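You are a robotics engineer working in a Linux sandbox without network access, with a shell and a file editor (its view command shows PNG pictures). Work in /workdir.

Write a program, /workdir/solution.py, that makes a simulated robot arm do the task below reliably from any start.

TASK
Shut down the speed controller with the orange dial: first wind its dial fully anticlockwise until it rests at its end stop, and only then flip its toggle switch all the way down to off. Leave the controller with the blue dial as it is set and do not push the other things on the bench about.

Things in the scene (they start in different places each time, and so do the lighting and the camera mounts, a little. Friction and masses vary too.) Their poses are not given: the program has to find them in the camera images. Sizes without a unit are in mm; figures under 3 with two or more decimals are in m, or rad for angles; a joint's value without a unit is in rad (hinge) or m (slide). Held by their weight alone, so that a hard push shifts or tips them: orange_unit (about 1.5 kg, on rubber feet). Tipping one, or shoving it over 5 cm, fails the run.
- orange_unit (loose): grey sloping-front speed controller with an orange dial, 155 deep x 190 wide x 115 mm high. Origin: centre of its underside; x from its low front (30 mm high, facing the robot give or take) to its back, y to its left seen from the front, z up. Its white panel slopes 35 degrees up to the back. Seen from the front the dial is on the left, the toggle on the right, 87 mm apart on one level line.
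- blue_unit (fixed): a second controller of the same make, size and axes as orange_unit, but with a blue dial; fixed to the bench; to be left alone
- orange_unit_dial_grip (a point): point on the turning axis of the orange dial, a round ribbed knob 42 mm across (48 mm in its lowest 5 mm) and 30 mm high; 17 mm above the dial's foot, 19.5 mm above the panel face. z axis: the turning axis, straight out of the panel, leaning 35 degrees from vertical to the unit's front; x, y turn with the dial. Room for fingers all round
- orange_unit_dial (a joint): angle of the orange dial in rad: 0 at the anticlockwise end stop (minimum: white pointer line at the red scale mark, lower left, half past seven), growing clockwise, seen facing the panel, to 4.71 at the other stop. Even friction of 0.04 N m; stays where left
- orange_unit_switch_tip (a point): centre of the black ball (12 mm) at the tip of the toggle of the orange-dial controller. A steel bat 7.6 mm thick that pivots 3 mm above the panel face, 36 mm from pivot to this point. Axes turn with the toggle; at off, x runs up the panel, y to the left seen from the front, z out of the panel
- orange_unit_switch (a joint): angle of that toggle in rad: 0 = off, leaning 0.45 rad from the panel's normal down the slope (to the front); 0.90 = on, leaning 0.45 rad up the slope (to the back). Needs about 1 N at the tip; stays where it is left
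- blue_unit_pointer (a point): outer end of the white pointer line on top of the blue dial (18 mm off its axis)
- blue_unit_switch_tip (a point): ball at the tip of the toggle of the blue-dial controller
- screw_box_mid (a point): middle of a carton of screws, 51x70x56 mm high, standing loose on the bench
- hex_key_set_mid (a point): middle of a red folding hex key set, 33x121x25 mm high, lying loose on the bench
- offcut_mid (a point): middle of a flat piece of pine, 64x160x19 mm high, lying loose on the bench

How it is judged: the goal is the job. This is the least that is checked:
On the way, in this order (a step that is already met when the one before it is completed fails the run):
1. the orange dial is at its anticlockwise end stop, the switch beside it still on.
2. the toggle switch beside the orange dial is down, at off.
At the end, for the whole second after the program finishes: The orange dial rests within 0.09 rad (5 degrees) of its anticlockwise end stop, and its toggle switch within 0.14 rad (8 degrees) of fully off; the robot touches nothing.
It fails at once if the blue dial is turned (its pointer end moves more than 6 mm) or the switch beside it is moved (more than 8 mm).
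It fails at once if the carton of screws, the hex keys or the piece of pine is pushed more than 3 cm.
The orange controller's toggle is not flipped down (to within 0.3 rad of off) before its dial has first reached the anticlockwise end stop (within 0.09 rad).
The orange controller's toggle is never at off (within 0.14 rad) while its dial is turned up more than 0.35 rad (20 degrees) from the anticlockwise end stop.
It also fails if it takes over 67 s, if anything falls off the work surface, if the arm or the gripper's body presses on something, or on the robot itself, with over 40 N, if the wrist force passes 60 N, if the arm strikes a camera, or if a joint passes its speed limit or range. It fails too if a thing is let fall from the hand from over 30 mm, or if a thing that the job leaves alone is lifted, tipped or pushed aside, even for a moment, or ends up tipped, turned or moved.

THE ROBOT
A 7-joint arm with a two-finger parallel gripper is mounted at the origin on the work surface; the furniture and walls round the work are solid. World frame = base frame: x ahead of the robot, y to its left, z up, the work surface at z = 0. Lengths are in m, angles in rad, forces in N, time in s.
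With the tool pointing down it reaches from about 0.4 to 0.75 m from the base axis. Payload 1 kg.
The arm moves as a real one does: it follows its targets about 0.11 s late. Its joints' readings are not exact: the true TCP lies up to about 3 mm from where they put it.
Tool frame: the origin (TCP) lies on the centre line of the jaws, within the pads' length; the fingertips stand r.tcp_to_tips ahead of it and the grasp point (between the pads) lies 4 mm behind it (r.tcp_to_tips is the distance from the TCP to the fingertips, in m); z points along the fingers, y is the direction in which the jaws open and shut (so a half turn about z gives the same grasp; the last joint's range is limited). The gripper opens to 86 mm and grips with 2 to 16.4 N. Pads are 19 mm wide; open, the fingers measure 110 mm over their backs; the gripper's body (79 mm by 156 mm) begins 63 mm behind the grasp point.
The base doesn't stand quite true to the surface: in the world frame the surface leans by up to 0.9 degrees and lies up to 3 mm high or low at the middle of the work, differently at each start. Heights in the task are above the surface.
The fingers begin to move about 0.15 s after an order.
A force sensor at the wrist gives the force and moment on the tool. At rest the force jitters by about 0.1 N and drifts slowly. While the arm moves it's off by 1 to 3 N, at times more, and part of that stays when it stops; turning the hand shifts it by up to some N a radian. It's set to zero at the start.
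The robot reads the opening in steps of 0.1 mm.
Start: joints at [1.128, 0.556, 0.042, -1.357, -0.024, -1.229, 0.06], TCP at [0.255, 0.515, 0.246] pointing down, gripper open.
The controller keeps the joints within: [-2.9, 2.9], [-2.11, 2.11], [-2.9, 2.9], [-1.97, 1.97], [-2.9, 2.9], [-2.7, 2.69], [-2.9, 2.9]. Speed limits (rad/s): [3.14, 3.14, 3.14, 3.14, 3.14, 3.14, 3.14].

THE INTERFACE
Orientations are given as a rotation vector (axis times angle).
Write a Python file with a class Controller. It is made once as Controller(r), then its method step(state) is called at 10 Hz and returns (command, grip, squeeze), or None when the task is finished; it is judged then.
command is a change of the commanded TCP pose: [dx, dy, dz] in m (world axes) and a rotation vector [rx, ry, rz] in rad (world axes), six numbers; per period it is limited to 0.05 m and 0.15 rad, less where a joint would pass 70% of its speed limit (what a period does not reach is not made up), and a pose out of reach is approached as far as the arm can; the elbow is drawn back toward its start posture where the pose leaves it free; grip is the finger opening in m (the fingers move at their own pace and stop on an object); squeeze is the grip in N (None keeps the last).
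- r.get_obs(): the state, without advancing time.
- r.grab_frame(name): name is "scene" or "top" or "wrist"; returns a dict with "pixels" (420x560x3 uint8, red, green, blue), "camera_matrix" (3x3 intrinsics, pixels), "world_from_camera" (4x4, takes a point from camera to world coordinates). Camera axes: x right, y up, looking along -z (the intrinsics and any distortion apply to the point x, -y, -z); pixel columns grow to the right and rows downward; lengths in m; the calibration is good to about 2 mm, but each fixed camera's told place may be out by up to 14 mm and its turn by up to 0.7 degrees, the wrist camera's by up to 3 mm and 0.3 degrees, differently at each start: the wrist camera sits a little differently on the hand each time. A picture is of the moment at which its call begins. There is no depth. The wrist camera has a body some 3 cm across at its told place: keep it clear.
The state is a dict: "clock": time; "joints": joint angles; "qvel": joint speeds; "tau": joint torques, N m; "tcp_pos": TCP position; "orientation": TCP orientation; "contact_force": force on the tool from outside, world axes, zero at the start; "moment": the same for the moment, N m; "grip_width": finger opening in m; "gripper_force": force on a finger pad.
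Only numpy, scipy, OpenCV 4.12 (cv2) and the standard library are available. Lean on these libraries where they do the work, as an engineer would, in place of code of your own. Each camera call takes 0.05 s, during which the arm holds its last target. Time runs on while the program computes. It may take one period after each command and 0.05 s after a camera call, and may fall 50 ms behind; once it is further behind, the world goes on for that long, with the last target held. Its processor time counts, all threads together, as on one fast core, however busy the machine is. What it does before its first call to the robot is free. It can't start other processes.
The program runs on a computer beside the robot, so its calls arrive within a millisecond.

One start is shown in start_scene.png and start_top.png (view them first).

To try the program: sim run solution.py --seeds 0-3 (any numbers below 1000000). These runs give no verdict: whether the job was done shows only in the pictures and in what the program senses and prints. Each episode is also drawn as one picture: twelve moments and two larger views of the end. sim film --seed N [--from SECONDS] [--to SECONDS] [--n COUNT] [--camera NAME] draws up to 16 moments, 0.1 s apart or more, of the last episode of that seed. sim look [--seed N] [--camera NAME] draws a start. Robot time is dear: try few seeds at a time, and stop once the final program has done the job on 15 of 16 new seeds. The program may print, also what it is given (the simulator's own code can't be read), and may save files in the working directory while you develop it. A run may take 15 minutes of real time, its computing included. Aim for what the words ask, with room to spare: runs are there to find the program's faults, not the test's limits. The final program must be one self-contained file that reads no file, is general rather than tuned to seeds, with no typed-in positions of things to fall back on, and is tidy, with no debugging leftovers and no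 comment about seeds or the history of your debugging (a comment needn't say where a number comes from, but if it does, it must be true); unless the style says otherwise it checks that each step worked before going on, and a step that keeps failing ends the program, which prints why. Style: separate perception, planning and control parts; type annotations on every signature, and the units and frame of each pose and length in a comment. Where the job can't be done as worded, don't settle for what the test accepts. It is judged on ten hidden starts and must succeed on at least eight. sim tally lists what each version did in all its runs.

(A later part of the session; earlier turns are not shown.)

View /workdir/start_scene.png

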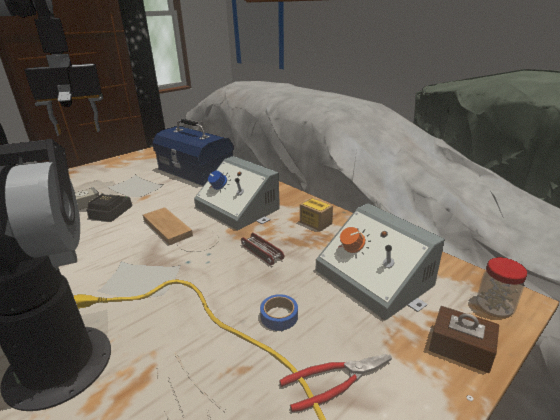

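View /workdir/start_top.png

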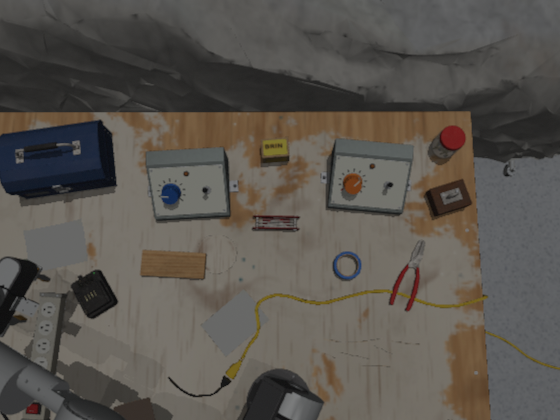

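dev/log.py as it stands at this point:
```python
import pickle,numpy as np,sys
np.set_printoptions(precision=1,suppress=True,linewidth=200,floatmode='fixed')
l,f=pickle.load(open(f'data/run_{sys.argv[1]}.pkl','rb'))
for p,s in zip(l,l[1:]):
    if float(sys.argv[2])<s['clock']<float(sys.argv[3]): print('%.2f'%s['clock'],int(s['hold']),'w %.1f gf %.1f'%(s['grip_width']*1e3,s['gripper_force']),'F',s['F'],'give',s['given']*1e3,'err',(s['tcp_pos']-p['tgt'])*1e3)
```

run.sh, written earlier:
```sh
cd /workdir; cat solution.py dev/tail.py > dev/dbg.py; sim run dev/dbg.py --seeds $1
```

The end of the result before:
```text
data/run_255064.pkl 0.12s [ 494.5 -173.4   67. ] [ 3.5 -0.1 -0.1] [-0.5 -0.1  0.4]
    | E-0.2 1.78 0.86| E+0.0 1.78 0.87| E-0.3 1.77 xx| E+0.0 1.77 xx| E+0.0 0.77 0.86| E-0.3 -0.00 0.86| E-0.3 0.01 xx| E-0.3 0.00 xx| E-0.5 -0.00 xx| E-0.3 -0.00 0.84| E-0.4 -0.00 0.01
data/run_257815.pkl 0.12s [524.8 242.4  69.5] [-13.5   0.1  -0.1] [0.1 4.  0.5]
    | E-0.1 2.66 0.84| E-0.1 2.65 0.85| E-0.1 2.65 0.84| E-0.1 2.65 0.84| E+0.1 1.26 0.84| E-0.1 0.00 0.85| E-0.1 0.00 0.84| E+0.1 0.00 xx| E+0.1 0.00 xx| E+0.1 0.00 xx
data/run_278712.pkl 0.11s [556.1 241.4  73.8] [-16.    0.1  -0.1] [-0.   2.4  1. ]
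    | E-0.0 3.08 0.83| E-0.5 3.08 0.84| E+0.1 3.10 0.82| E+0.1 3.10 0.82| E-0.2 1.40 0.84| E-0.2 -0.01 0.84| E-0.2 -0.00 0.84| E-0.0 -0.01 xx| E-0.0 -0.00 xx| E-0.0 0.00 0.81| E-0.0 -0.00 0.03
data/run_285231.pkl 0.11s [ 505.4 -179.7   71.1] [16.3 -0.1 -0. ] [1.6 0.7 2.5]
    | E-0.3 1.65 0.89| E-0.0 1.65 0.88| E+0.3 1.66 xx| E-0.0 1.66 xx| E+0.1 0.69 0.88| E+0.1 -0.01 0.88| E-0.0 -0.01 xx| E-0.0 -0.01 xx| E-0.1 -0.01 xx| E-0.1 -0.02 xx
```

```bash
cd /workdir; rm data/run_*; sh dev/run.sh 0-3;  sh dev/run.sh 4-7
```

```text
seed 0: ran (35.8 s)
  peaks (forces smoothed over 0.04 s; joint_speed as a share of its limit): {'wrist_N': 6.87, 'joint_speed': 0.57}
  printed:
        fit [0.5561 0.2414 0.0739] [-15.96   0.15  -0.05] [-0.1  2.3  1. ] rms 0.28 [True, True, True]
        slide [-0.1  0.1] 0.2    dial_angle 3.108
        slide [-0.6 -1.2] -0.4    dial_angle 1.394
        slide [-0.6 -1.1] -0.1    dial_angle -0.002
        slide [-0.2  1.4] -0.1    dial_angle -0.003
        slide [-0.2  1.4] -0.1    toggle_angle 0.84
        slide [-0.1  1.6] 0.0    toggle_angle 0.03
    Done: the dial is at its end stop and the switch is off.
        id 278712 max|q| [1.13 0.95 0.22 1.68 0.6  1.27 0.89] Fdial 5.6 Ftog 6.9 give 5.2
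seed 1: ran (33.4 s)
  peaks (forces smoothed over 0.04 s; joint_speed as a share of its limit): {'wrist_N': 6.04, 'joint_speed': 0.41}
  printed:
        fit [ 0.5054 -0.1796  0.0713] [16.26 -0.13 -0.02] [1.5 0.8 2.3] rms 0.37 [True, True, True]
        slide [-0.1  0.2] -0.0    dial_angle 1.655
        slide [-0.5  0.2] -0.0    dial_angle 0.672
        slide [-0.5  0.3] 0.2    dial_angle -0.013
        slide [-0.7 -1.5] -0.0    dial_angle -0.001
        slide [-0.8 -1.6] 0.2    toggle_angle 0.87
        slide [-0.7 -1.6] -0.0    toggle_angle 0.03
    Done: the dial is at its end stop and the switch is off.
        id 285231 max|q| [1.13 0.74 0.3  1.83 0.71 1.23 1.96] Fdial 4.6 Ftog 6.2 give 3.6
seed 2: ran (34.5 s)
  peaks (forces smoothed over 0.04 s; joint_speed as a share of its limit): {'wrist_N': 5.91, 'joint_speed': 0.63}
  printed:
        fit [0.5248 0.2424 0.0695] [-13.54   0.15  -0.08] [0.1 4.1 0.4] rms 0.29 [True, True, True]
        slide [ 0. -0.] -0.4    dial_angle 2.648
        slide [-0.8 -0.6] 0.1    dial_angle 1.23
        slide [-0.7 -0.7] -0.1    dial_angle 0.003
        slide [-0.5  2.4] -0.3    dial_angle -0.004
        slide [-0.5  2. ] -0.1    toggle_angle 0.85
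        slide [-0.4  2.6] -0.1    toggle_angle 0.03
    Done: the dial is at its end stop and the switch is off.
        id 257815 max|q| [1.13 0.9  0.24 1.76 0.55 1.23 0.82] Fdial 5.0 Ftog 6.9 give 3.4
seed 3: ran (33.8 s)
  peaks (forces smoothed over 0.04 s; joint_speed as a share of its limit): {'wrist_N': 6.13, 'joint_speed': 0.43}
  printed:
        fit [ 0.4944 -0.1733  0.0671] [ 3.51 -0.01 -0.06] [-0.5 -0.2  0.4] rms 0.29 [True, True, True]
        slide [-0.  0.] -0.3    dial_angle 1.771
        slide [-0.3  0.3] 0.1    dial_angle 0.766
        slide [2.6 0.9] -0.3    dial_angle 0.009
        slide [ 2.  -0.8] -0.5    dial_angle -0.001
        slide [ 1.8 -1. ] -0.9    toggle_angle 0.87
        slide [ 1.9 -0.8] -0.5    toggle_angle 0.01
    Done: the dial is at its end stop and the switch is off.
        id 255064 max|q| [1.13 0.71 0.3  1.86 0.87 1.23 1.74] Fdial 6.4 Ftog 6.7 give 6.8
seed 0 drawn, picture: /workdir/pics/film_27_0.png
seed 1 drawn, picture: /workdir/pics/film_27_1.png
seed 2 drawn, picture: /workdir/pics/film_27_2.png
seed 3 drawn, picture: /workdir/pics/film_27_3.png
4 run
seed 4: ran (33.8 s)
  peaks (forces smoothed over 0.04 s; joint_speed as a share of its limit): {'wrist_N': 5.99, 'joint_speed': 0.58}
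  printed:
        fit [0.5802 0.2565 0.0699] [-13.69  -0.26   0.05] [0.6 0.4 3.2] rms 0.30 [True, True, True]
        slide [0.  0.1] 0.2    dial_angle 2.48
        slide [-0.8 -1. ] -0.1    dial_angle 1.099
        slide [-0.8 -1. ] 0.1    dial_angle -0.007
        slide [-0.6  2.2] -0.0    dial_angle -0.01
        slide [-0.5  2. ] -0.1    toggle_angle 0.87
        slide [-0.5  2.4] -0.1    toggle_angle 0.04
    Done: the dial is at its end stop and the switch is off.
        id 284068 max|q| [1.13 0.98 0.25 1.59 0.56 1.28 0.86] Fdial 4.9 Ftog 6.7 give 5.3
seed 5: ran (40.85 s)
  peaks (forces smoothed over 0.04 s; joint_speed as a share of its limit): {'wrist_N': 6.56, 'joint_speed': 0.51}
  printed:
        fit [ 0.5021 -0.1738  0.0644] [-6.93  0.16 -0.02] [-1.  -0.5  0.7] rms 0.38 [True, True, True]
        slide [-0.   0.2] -0.0    dial_angle 3.207
        slide [-0.7  0.3] 0.2    dial_angle 2.062
        slide [-1.7  0.5] 0.5    dial_angle 0.942
        slide [-1.6  0.6] 0.5    dial_angle -0.011
        slide [-3.1  1. ] 0.1    dial_angle -0.006
        slide [-3.2  0.9] 0.1    toggle_angle 0.86
        slide [-2.8  3.2] -0.1    toggle_angle 0.02
    Done: the dial is at its end stop and the switch is off.
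        id 249386 max|q| [1.13 0.7  0.3  1.86 0.88 1.23 1.58] Fdial 7.1 Ftog 6.4 give 5.8
seed 6: ran (32.2 s)
  peaks (forces smoothed over 0.04 s; joint_speed as a share of its limit): {'wrist_N': 5.77, 'joint_speed': 0.69}
  printed:
        fit [0.5391 0.244  0.0719] [-3.71  0.03 -0.  ] [-0.2  1.1 -0.5] rms 0.29 [True, True, True]
        slide [0.  0.1] 0.2    dial_angle 1.811
        slide [-0.6 -0.7] 0.2    dial_angle 0.835
        slide [-0.6 -0.9] 0.2    dial_angle -0.015
        slide [-0.4  1. ] 0.2    dial_angle -0.002
        slide [-0.4  0.9] 0.2    toggle_angle 0.9
        slide [-0.4  1. ] 0.2    toggle_angle 0.04
    Done: the dial is at its end stop and the switch is off.
        id 268230 max|q| [1.13 0.86 0.27 1.69 0.55 1.23 0.81] Fdial 5.4 Ftog 5.5 give 3.7
seed 7: ran (35.4 s)
  peaks (forces smoothed over 0.04 s; joint_speed as a share of its limit): {'wrist_N': 7.0, 'joint_speed': 0.61}
  printed:
        fit [ 0.5212 -0.1436  0.0694] [-8.6  -0.09 -0.01] [ 0.8 -0.   1.2] rms 0.35 [True, True, True]
        slide [0.1 0.1] -0.2    dial_angle 2.344
        slide [-0.4  0.3] -0.1    dial_angle 1.139
        slide [-0.3  0.3] -0.1    dial_angle 0.003
        slide [-0.8 -0.6] -0.3    dial_angle -0.002
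        slide [-0.8 -0.6] -0.2    toggle_angle 0.85
        slide [-0.7 -0.5] -0.1    toggle_angle 0.04
    Done: the dial is at its end stop and the switch is off.
        id 257942 max|q| [1.13 0.7  0.29 1.86 0.79 1.23 1.48] Fdial 7.1 Ftog 6.3 give 6.0
seed 4 drawn, picture: /workdir/pics/film_31_4.png
seed 5 drawn, picture: /workdir/pics/film_31_5.png
seed 6 drawn, picture: /workdir/pics/film_31_6.png
seed 7 drawn, picture: /workdir/pics/film_31_7.png
4 run
```

View /workdir/pics/film_31_5.png

```bash
cd /workdir; python3 dev/log.py 249386 8 19 | cut -c1-120; python3 - <<'E'
import pickle,numpy as np
np.set_printoptions(precision=2,suppress=True,linewidth=200)
for n in ('268230','257815','249386'):
    l,f=pickle.load(open(f'data/run_{n}.pkl','rb'))
    V=np.array([s['qvel'] for s in l]);i=np.abs(V).max(1).argmax();print(n,l[i]['clock'],V[i],[round(x[0],1) for x in f])
E
```

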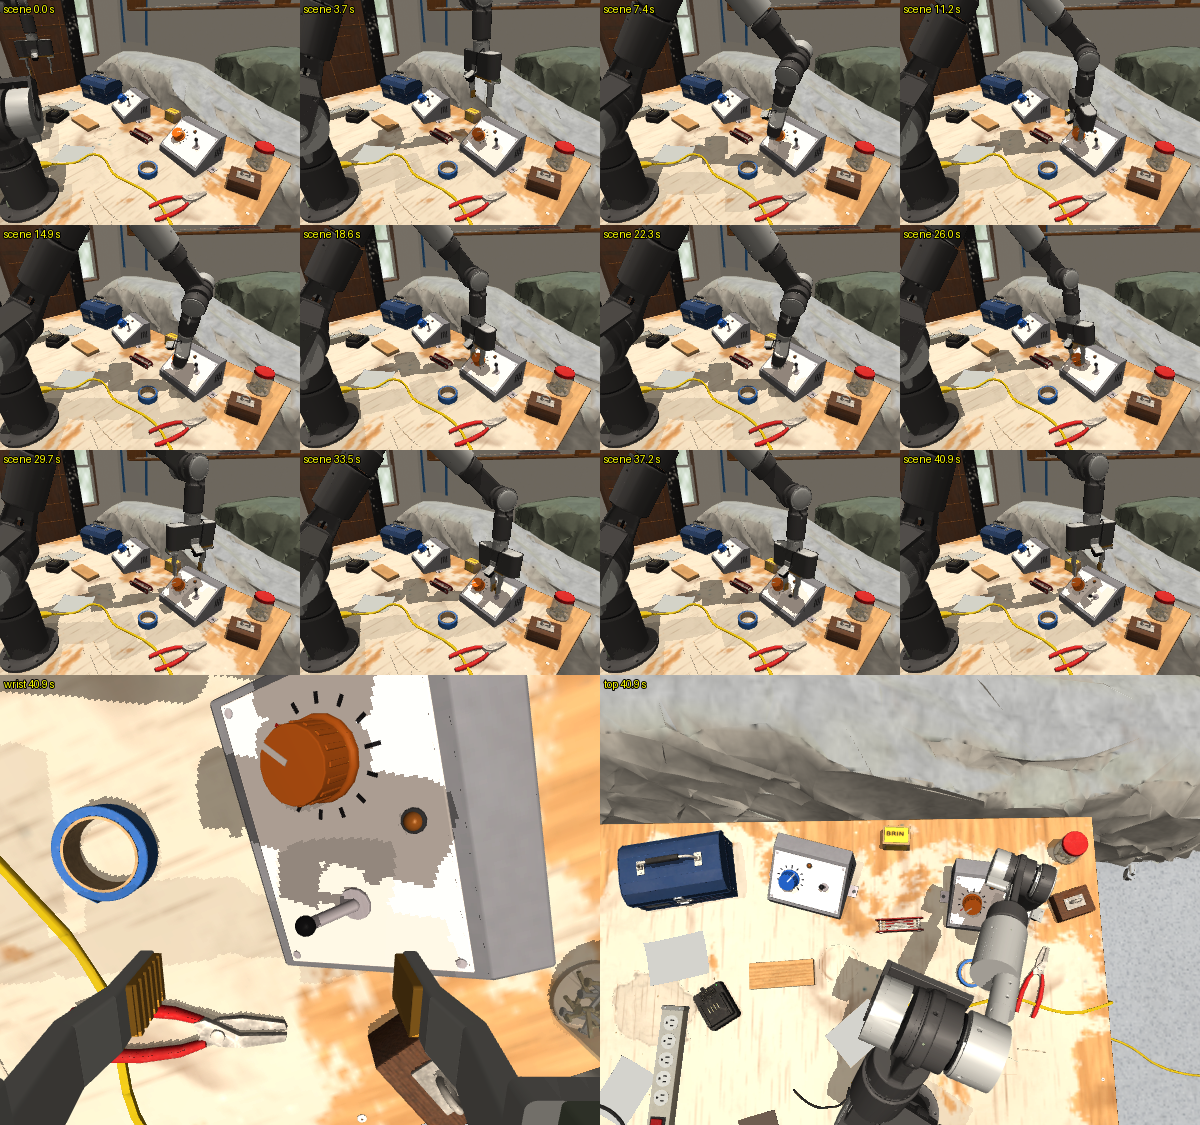

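```text
8.05 0 w 64.0 gf 0.0 F [0.5 0.2 0.2] give [0.0 0.0 0.0] err [-4.5  0.4  6.3]
8.15 0 w 64.0 gf 0.0 F [-0.1 -0.6  0.2] give [0.0 0.0 0.0] err [-4.9  0.5  6.1]
8.25 0 w 64.0 gf 0.0 F [ 0.3  0.6 -0.1] give [0.0 0.0 0.0] err [-3.8  0.6  4.5]
8.35 0 w 64.0 gf 0.0 F [ 0.3 -0.1 -0.1] give [0.0 0.0 0.0] err [-1.9  0.6  1.6]
8.45 0 w 64.0 gf 0.0 F [ 0.2 -0.0 -0.1] give [0.0 0.0 0.0] err [-0.3  0.8 -0.1]
8.55 0 w 64.0 gf 0.0 F [0.0 0.2 0.2] give [0.0 0.0 0.0] err [ 0.3  1.1 -0.1]
8.65 0 w 64.0 gf 0.0 F [0.0 0.1 0.0] give [0.0 0.0 0.0] err [ 0.7  1.6 -0.2]
8.75 0 w 64.0 gf 0.0 F [ 0.2 -0.2  0.0] give [0.0 0.0 0.0] err [ 1.1  1.4 -0.1]
8.85 0 w 64.0 gf 0.0 F [-0.1 -0.3  0.3] give [0.0 0.0 0.0] err [ 0.9  0.6 -0.3]
8.95 0 w 64.0 gf 0.0 F [-0.2  0.3  0.2] give [0.0 0.0 0.0] err [-0.9 -0.1 -1.1]
9.05 1 w 64.0 gf 0.0 F [-0.6 -0.4  0.1] give [-0.0 -0.0  0.0] err [-2.1 -1.8 -1.9]
9.15 1 w 64.0 gf 0.0 F [-0.1  0.0  0.4] give [-0.0 -0.0  0.0] err [-1.6 -1.0 -2.1]
9.25 1 w 60.0 gf 0.0 F [-0.3 -0.3  0.3] give [-0.0 -0.0  0.0] err [-1.4 -0.8 -1.5]
9.35 1 w 44.3 gf 0.0 F [0.1 0.1 0.4] give [-0.0 -0.0  0.0] err [-0.8 -0.4 -0.7]
9.45 1 w 41.9 gf 3.5 F [-0.3 -0.4 -1.4] give [-0.0 -0.0 -0.1] err [-0.7 -0.3 -0.6]
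9.55 1 w 41.9 gf 3.5 F [-0.1 -0.7 -2.4] give [-0.1 -0.1 -0.5] err [-0.7 -0.3 -0.5]
9.65 1 w 41.9 gf 3.5 F [ 0.1 -0.9 -2.2] give [-0.0 -0.3 -0.8] err [-0.7 -0.2 -0.1]
9.75 1 w 41.9 gf 3.5 F [-0.2 -0.8 -1.8] give [-0.1 -0.4 -1.0] err [-0.7 -0.1  0.2]
9.85 1 w 41.9 gf 3.5 F [-1.0 -0.9 -0.5] give [-0.2 -0.5 -1.1] err [-0.7 -0.0  0.4]
9.95 1 w 41.9 gf 3.5 F [-1.9 -1.1  0.3] give [-0.4 -0.6 -1.0] err [-0.5  0.0  0.4]
10.05 1 w 41.9 gf 3.5 F [-1.6 -0.8  1.0] give [-0.6 -0.7 -0.9] err [-0.3  0.1  0.4]
10.15 1 w 41.9 gf 3.5 F [-1.0 -0.6  0.6] give [-0.7 -0.8 -0.8] err [-0.1  0.2  0.3]
10.25 1 w 41.9 gf 3.5 F [-0.7 -0.9 -0.2] give [-0.8 -0.9 -0.8] err [0.0 0.1 0.2]
10.35 1 w 41.9 gf 3.5 F [-0.5 -0.2  0.0] give [-0.8 -0.9 -0.8] err [0.1 0.2 0.3]
10.45 1 w 41.9 gf 3.5 F [-0.2  0.3 -0.0] give [-0.8 -0.9 -0.8] err [0.1 0.1 0.3]
10.55 1 w 41.9 gf 3.5 F [ 0.3  0.1 -0.1] give [-0.8 -0.9 -0.8] err [0.1 0.1 0.3]
10.65 1 w 41.9 gf 3.5 F [ 0.6  0.4 -0.3] give [-0.8 -0.8 -0.9] err [0.1 0.0 0.3]
10.75 1 w 41.9 gf 3.5 F [1.3 0.5 0.1] give [-0.6 -0.8 -0.8] err [ 0.1 -0.0  0.3]
10.85 1 w 41.9 gf 3.5 F [1.3 0.4 0.3] give [-0.5 -0.8 -0.8] err [ 0.0 -0.1  0.3]
10.95 1 w 41.9 gf 3.5 F [1.5 0.7 0.6] give [-0.3 -0.7 -0.7] err [-0.1 -0.2  0.3]
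11.05 1 w 41.9 gf 3.5 F [1.6 0.8 0.8] give [-0.1 -0.6 -0.6] err [-0.2 -0.3  0.3]
11.15 1 w 41.9 gf 3.5 F [ 1.3  0.9 -0.1] give [ 0.0 -0.5 -0.7] err [-0.4 -0.5  0.2]
11.25 1 w 41.9 gf 3.5 F [ 0.4  1.2 -0.4] give [ 0.1 -0.4 -0.7] err [-0.5 -0.6  0.3]
11.35 1 w 41.9 gf 3.5 F [-0.4  1.2 -1.1] give [ 0.0 -0.2 -0.8] err [-0.5 -0.8  0.3]
11.45 1 w 41.9 gf 3.5 F [-1.5  1.5 -0.4] give [-0.2 -0.0 -0.9] err [-0.4 -0.9  0.5]
11.55 1 w 41.9 gf 3.5 F [-1.2  1.0  0.3] give [-0.3  0.1 -0.9] err [-0.1 -1.2  0.6]
11.65 1 w 41.9 gf 3.5 F [-0.7  0.9  0.7] give [-0.4  0.2 -0.8] err [ 0.0 -1.3  0.5]
11.75 1 w 41.9 gf 3.5 F [-1.2  0.2 -0.2] give [-0.5  0.2 -0.8] err [ 0.1 -1.4  0.5]
11.85 1 w 41.9 gf 3.5 F [-0.4 -0.1  0.5] give [-0.5  0.2 -0.8] err [ 0.3 -1.4  0.5]
11.95 1 w 41.9 gf 3.5 F [-0.1 -0.1  0.2] give [-0.5  0.2 -0.8] err [ 0.3 -1.4  0.6]
12.05 1 w 41.9 gf 3.5 F [ 0.4 -0.1  0.3] give [-0.5  0.2 -0.8] err [ 0.3 -1.5  0.6]
12.15 1 w 41.9 gf 3.5 F [ 0.7 -0.8  0.3] give [-0.4  0.1 -0.8] err [ 0.4 -1.5  0.6]
12.25 1 w 41.9 gf 3.5 F [ 1.5 -1.2 -1.1] give [-0.2 -0.0 -0.9] err [ 0.3 -1.4  0.6]
12.35 1 w 41.9 gf 3.5 F [ 1.7 -1.6 -3.5] give [ 0.1 -0.3 -1.5] err [ 0.1 -1.3  0.9]
12.45 1 w 41.9 gf 3.5 F [ 2.3 -2.6 -6.2] give [ 0.5 -0.8 -2.6] err [-0.1 -1.0  1.6]
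12.55 1 w 41.9 gf 3.5 F [ 1.2 -2.5 -5.9] give [ 0.7 -1.2 -3.7] err [-0.8 -0.5  3.2]
12.65 1 w 41.9 gf 3.5 F [-1.1 -0.4  3.2] give [ 0.5 -1.3 -3.2] err [-0.9 -0.1  4.2]
12.75 1 w 41.9 gf 3.5 F [-1.7  1.0  5.8] give [ 0.2 -1.1 -2.2] err [-0.4 -0.1  2.8]
12.85 1 w 41.9 gf 3.5 F [-1.0  0.2  3.4] give [ 0.0 -1.1 -1.6] err [ 0.1 -0.3  1.4]
12.95 0 w 41.9 gf 3.5 F [-0.1 -0.6  0.8] give [ 0.0 -1.1 -1.6] err [ 0.3 -0.4  0.9]
13.05 0 w 41.9 gf 3.5 F [ 0.4 -0.4  0.5] give [ 0.0 -1.1 -1.6] err [ 0.3 -0.4  0.9]
13.15 0 w 45.9 gf 0.0 F [-0.6 -0.2 -0.3] give [ 0.0 -1.1 -1.6] err [-0.5 -0.5  0.4]
13.25 0 w 60.0 gf 0.0 F [-0.4 -0.6 -0.1] give [ 0.0 -1.1 -1.6] err [-1.4 -0.8 -0.2]
13.35 0 w 63.6 gf 0.0 F [-0.1 -0.3 -0.1] give [ 0.0 -1.1 -1.6] err [-1.2 -0.6 -0.2]
13.45 0 w 64.0 gf 0.0 F [-0.1 -0.7 -0.1] give [ 0.0 -1.1 -1.6] err [-1.3 -0.8 -0.2]
13.55 0 w 64.0 gf 0.0 F [-0.3 -0.5 -0.2] give [ 0.0 -0.9 -1.3] err [-1.2 -0.6 -0.2]
13.70 0 w 64.0 gf 0.0 F [-0.1 -0.5 -0.3] give [ 0.0 -0.7 -1.0] err [-1.2 -0.8 -0.5]
13.80 0 w 64.0 gf 0.0 F [ 0.1 -0.3  0.2] give [ 0.0 -0.6 -0.8] err [-2.7 -0.6 -1.3]
13.90 0 w 64.0 gf 0.0 F [-0.1 -0.0 -0.2] give [ 0.0 -0.4 -0.7] err [-5.0 -0.5 -3.5]
14.00 0 w 64.0 gf 0.0 F [ 0.3 -0.1  0.5] give [ 0.0 -0.4 -0.5] err [-4.4 -0.3 -4.4]
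14.10 0 w 64.0 gf 0.0 F [-1.1  0.5  0.1] give [ 0.0 -0.3 -0.4] err [-5.1 -0.7 -5.0]
14.20 0 w 64.0 gf 0.0 F [ 0.0  0.3 -0.1] give [ 0.0 -0.2 -0.3] err [-5.1 -1.0 -5.1]
14.30 0 w 64.0 gf 0.0 F [ 0.3  0.1 -0.4] give [ 0.0 -0.2 -0.3] err [-5.1 -1.4 -4.7]
14.40 0 w 64.0 gf 0.0 F [ 0.4 -0.9  0.5] give [ 0.0 -0.1 -0.2] err [-4.7 -2.1 -3.4]
14.50 0 w 64.0 gf 0.0 F [-0.6 -0.4  0.2] give [ 0.0 -0.1 -0.2] err [-2.7 -3.7 -0.9]
14.60 0 w 64.0 gf 0.0 F [ 0.1 -1.2  0.0] give [ 0.0 -0.1 -0.1] err [-0.2 -5.9  0.8]
14.70 0 w 64.0 gf 0.0 F [-0.4 -0.0 -0.0] give [ 0.0 -0.1 -0.1] err [-1.1 -6.0  0.3]
14.80 0 w 64.0 gf 0.0 F [-0.6 -0.8 -0.4] give [ 0.0 -0.1 -0.1] err [-1.2 -6.4  0.2]
14.90 0 w 64.0 gf 0.0 F [-0.6 -0.7 -0.7] give [ 0.0 -0.1 -0.1] err [-1.4 -6.5  0.0]
15.00 0 w 64.0 gf 0.0 F [-0.0 -0.0 -0.0] give [ 0.0 -0.1 -0.1] err [-1.1 -4.7  0.2]
15.10 0 w 64.0 gf 0.0 F [-0.2  0.3 -0.2] give [ 0.0 -0.1 -0.1] err [-0.4 -2.2  0.4]
15.20 0 w 64.0 gf 0.0 F [-0.7 -0.2 -0.1] give [ 0.0 -0.1 -0.1] err [-0.3 -1.4  0.3]
15.30 0 w 64.0 gf 0.0 F [-0.1 -0.3 -0.1] give [ 0.0 -0.0 -0.1] err [-0.4 -1.1  0.2]
15.40 0 w 64.0 gf 0.0 F [ 0.1 -0.3 -0.1] give [ 0.0 -0.0 -0.1] err [-0.4 -1.0  0.2]
15.50 0 w 64.0 gf 0.0 F [-0.2 -0.7 -0.1] give [ 0.0 -0.0 -0.0] err [-1.4 -1.4 -0.3]
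15.60 1 w 64.0 gf 0.0 F [ 0.2 -0.0 -0.3] give [ 0.0 -0.0 -0.0] err [-2.6 -0.5 -1.2]
15.70 1 w 64.0 gf 0.0 F [ 0.0 -0.2 -0.5] give [ 0.0 -0.0 -0.0] err [-3.0  1.8 -1.9]
15.80 1 w 60.0 gf 0.0 F [ 0.4 -0.5 -0.1] give [ 0.0 -0.0 -0.0] err [-1.8  2.1 -1.7]
15.90 1 w 44.3 gf 0.0 F [-0.1 -0.2  0.0] give [ 0.0 -0.0 -0.0] err [-1.4  2.5 -1.9]
16.00 1 w 41.9 gf 3.5 F [0.2 0.7 0.4] give [ 0.0 -0.0 -0.0] err [-1.5  2.4 -2.0]
16.10 1 w 41.9 gf 3.5 F [ 0.9  1.5 -2.5] give [ 0.1  0.2 -0.4] err [-1.5  2.3 -1.9]
16.20 1 w 41.9 gf 3.5 F [ 1.3  2.0 -5.3] give [ 0.4  0.6 -1.3] err [-1.7  1.9 -1.5]
16.30 1 w 41.9 gf 3.5 F [ 1.1  2.4 -4.8] give [ 0.6  1.0 -2.2] err [-2.0  1.3 -0.5]
16.40 1 w 41.9 gf 3.5 F [-0.4  2.2 -2.6] give [ 0.5  1.3 -2.6] err [-2.2  0.8  0.3]
16.50 1 w 41.9 gf 3.5 F [-1.8  2.7  0.1] give [ 0.2  1.8 -2.6] err [-2.1  0.3  0.7]
16.60 1 w 41.9 gf 3.5 F [-2.8  3.0  1.4] give [-0.2  2.3 -2.4] err [-1.8 -0.2  0.6]
16.70 1 w 41.9 gf 3.5 F [-3.5  2.3  2.2] give [-0.8  2.7 -2.0] err [-1.3 -0.9  0.3]
16.80 1 w 41.9 gf 3.5 F [-4.1  1.9  1.8] give [-1.5  3.0 -1.7] err [-0.8 -1.4 -0.1]
16.90 1 w 41.9 gf 3.5 F [-2.4  1.2 -0.7] give [-1.9  3.2 -1.8] err [-0.1 -1.8 -0.4]
17.00 1 w 41.9 gf 3.5 F [-1.0  0.8 -2.4] give [-2.0  3.3 -2.1] err [ 0.2 -2.1 -0.3]
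17.10 1 w 41.9 gf 3.5 F [-0.4 -0.2 -3.8] give [-2.1  3.3 -2.8] err [ 0.3 -2.3  0.1]
17.20 1 w 41.9 gf 3.5 F [-0.2 -0.9 -3.6] give [-2.1  3.1 -3.3] err [ 0.3 -2.4  0.6]
17.30 1 w 41.9 gf 3.5 F [-0.5 -1.5 -0.7] give [-2.2  2.9 -3.4] err [ 0.3 -2.3  1.2]
17.40 1 w 41.9 gf 3.5 F [-1.4 -1.4  0.9] give [-2.4  2.7 -3.3] err [ 0.3 -2.2  1.2]
17.50 1 w 41.9 gf 3.5 F [-1.2 -1.9  1.5] give [-2.6  2.4 -3.1] err [ 0.5 -2.2  1.0]
17.60 1 w 41.9 gf 3.5 F [-1.2 -2.4  0.9] give [-2.8  2.1 -2.9] err [ 0.6 -2.0  0.8]
17.70 1 w 41.9 gf 3.5 F [-1.2 -2.7 -0.5] give [-2.9  1.7 -3.0] err [ 0.8 -1.7  0.7]
17.80 1 w 41.9 gf 3.5 F [-1.2 -2.4 -1.2] give [-3.1  1.3 -3.2] err [ 1.0 -1.5  0.8]
17.90 1 w 41.9 gf 3.5 F [-1.4 -2.8 -1.0] give [-3.3  0.9 -3.4] err [ 1.1 -1.2  1.0]
18.00 1 w 41.9 gf 3.5 F [-0.7 -2.3  0.1] give [-3.4  0.5 -3.4] err [ 1.3 -0.9  1.1]
18.10 1 w 41.9 gf 3.5 F [-0.1 -2.1  1.0] give [-3.5  0.2 -3.2] err [ 1.4 -0.7  1.1]
18.20 1 w 41.9 gf 3.5 F [-0.0 -2.3  1.9] give [-3.5 -0.1 -2.9] err [ 1.4 -0.6  0.9]
18.30 1 w 41.9 gf 3.5 F [ 0.5 -1.9  1.1] give [-3.4 -0.4 -2.8] err [ 1.4 -0.3  0.6]
18.40 1 w 41.9 gf 3.5 F [ 1.6 -2.1  1.0] give [-3.2 -0.7 -2.6] err [ 1.3 -0.2  0.5]
18.50 1 w 41.9 gf 3.5 F [ 3.0 -2.4  0.2] give [-2.7 -1.1 -2.6] err [ 1.1 -0.0  0.4]
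18.60 1 w 41.9 gf 3.5 F [ 3.6 -1.7 -1.1] give [-2.1 -1.4 -2.8] err [0.6 0.3 0.4]
18.70 1 w 41.9 gf 3.5 F [ 3.9 -1.4 -3.5] give [-1.4 -1.6 -3.4] err [-0.0  0.4  0.7]
18.80 1 w 41.9 gf 3.5 F [ 3.6 -1.5 -5.4] give [-0.7 -1.9 -4.4] err [-1.0  0.6  1.4]
18.90 1 w 41.9 gf 3.5 F [ 2.1 -0.7 -5.8] give [-0.4 -2.0 -5.4] err [-2.1  0.9  2.5]
268230 20.05 [-1.32 -0.64  0.79 -0.09  0.86 -0.3  -2.16] [0.0, 2.1, 3.5, 5.7, 5.7, 12.3, 18.5, 20.6, 21.7, 30.9]
257815 22.35 [-1.31 -0.84  0.64 -0.31  1.03  0.02 -1.96] [0.0, 2.1, 3.4, 5.5, 5.5, 13.2, 20.8, 22.9, 24.0, 33.1]
249386 28.4 [-0.58 -0.13  0.45  0.19 -0.12 -0.49 -1.59] [0.0, 3.5, 4.5, 6.7, 6.7, 13.6, 20.1, 26.6, 29.3, 30.4, 39.5]
```

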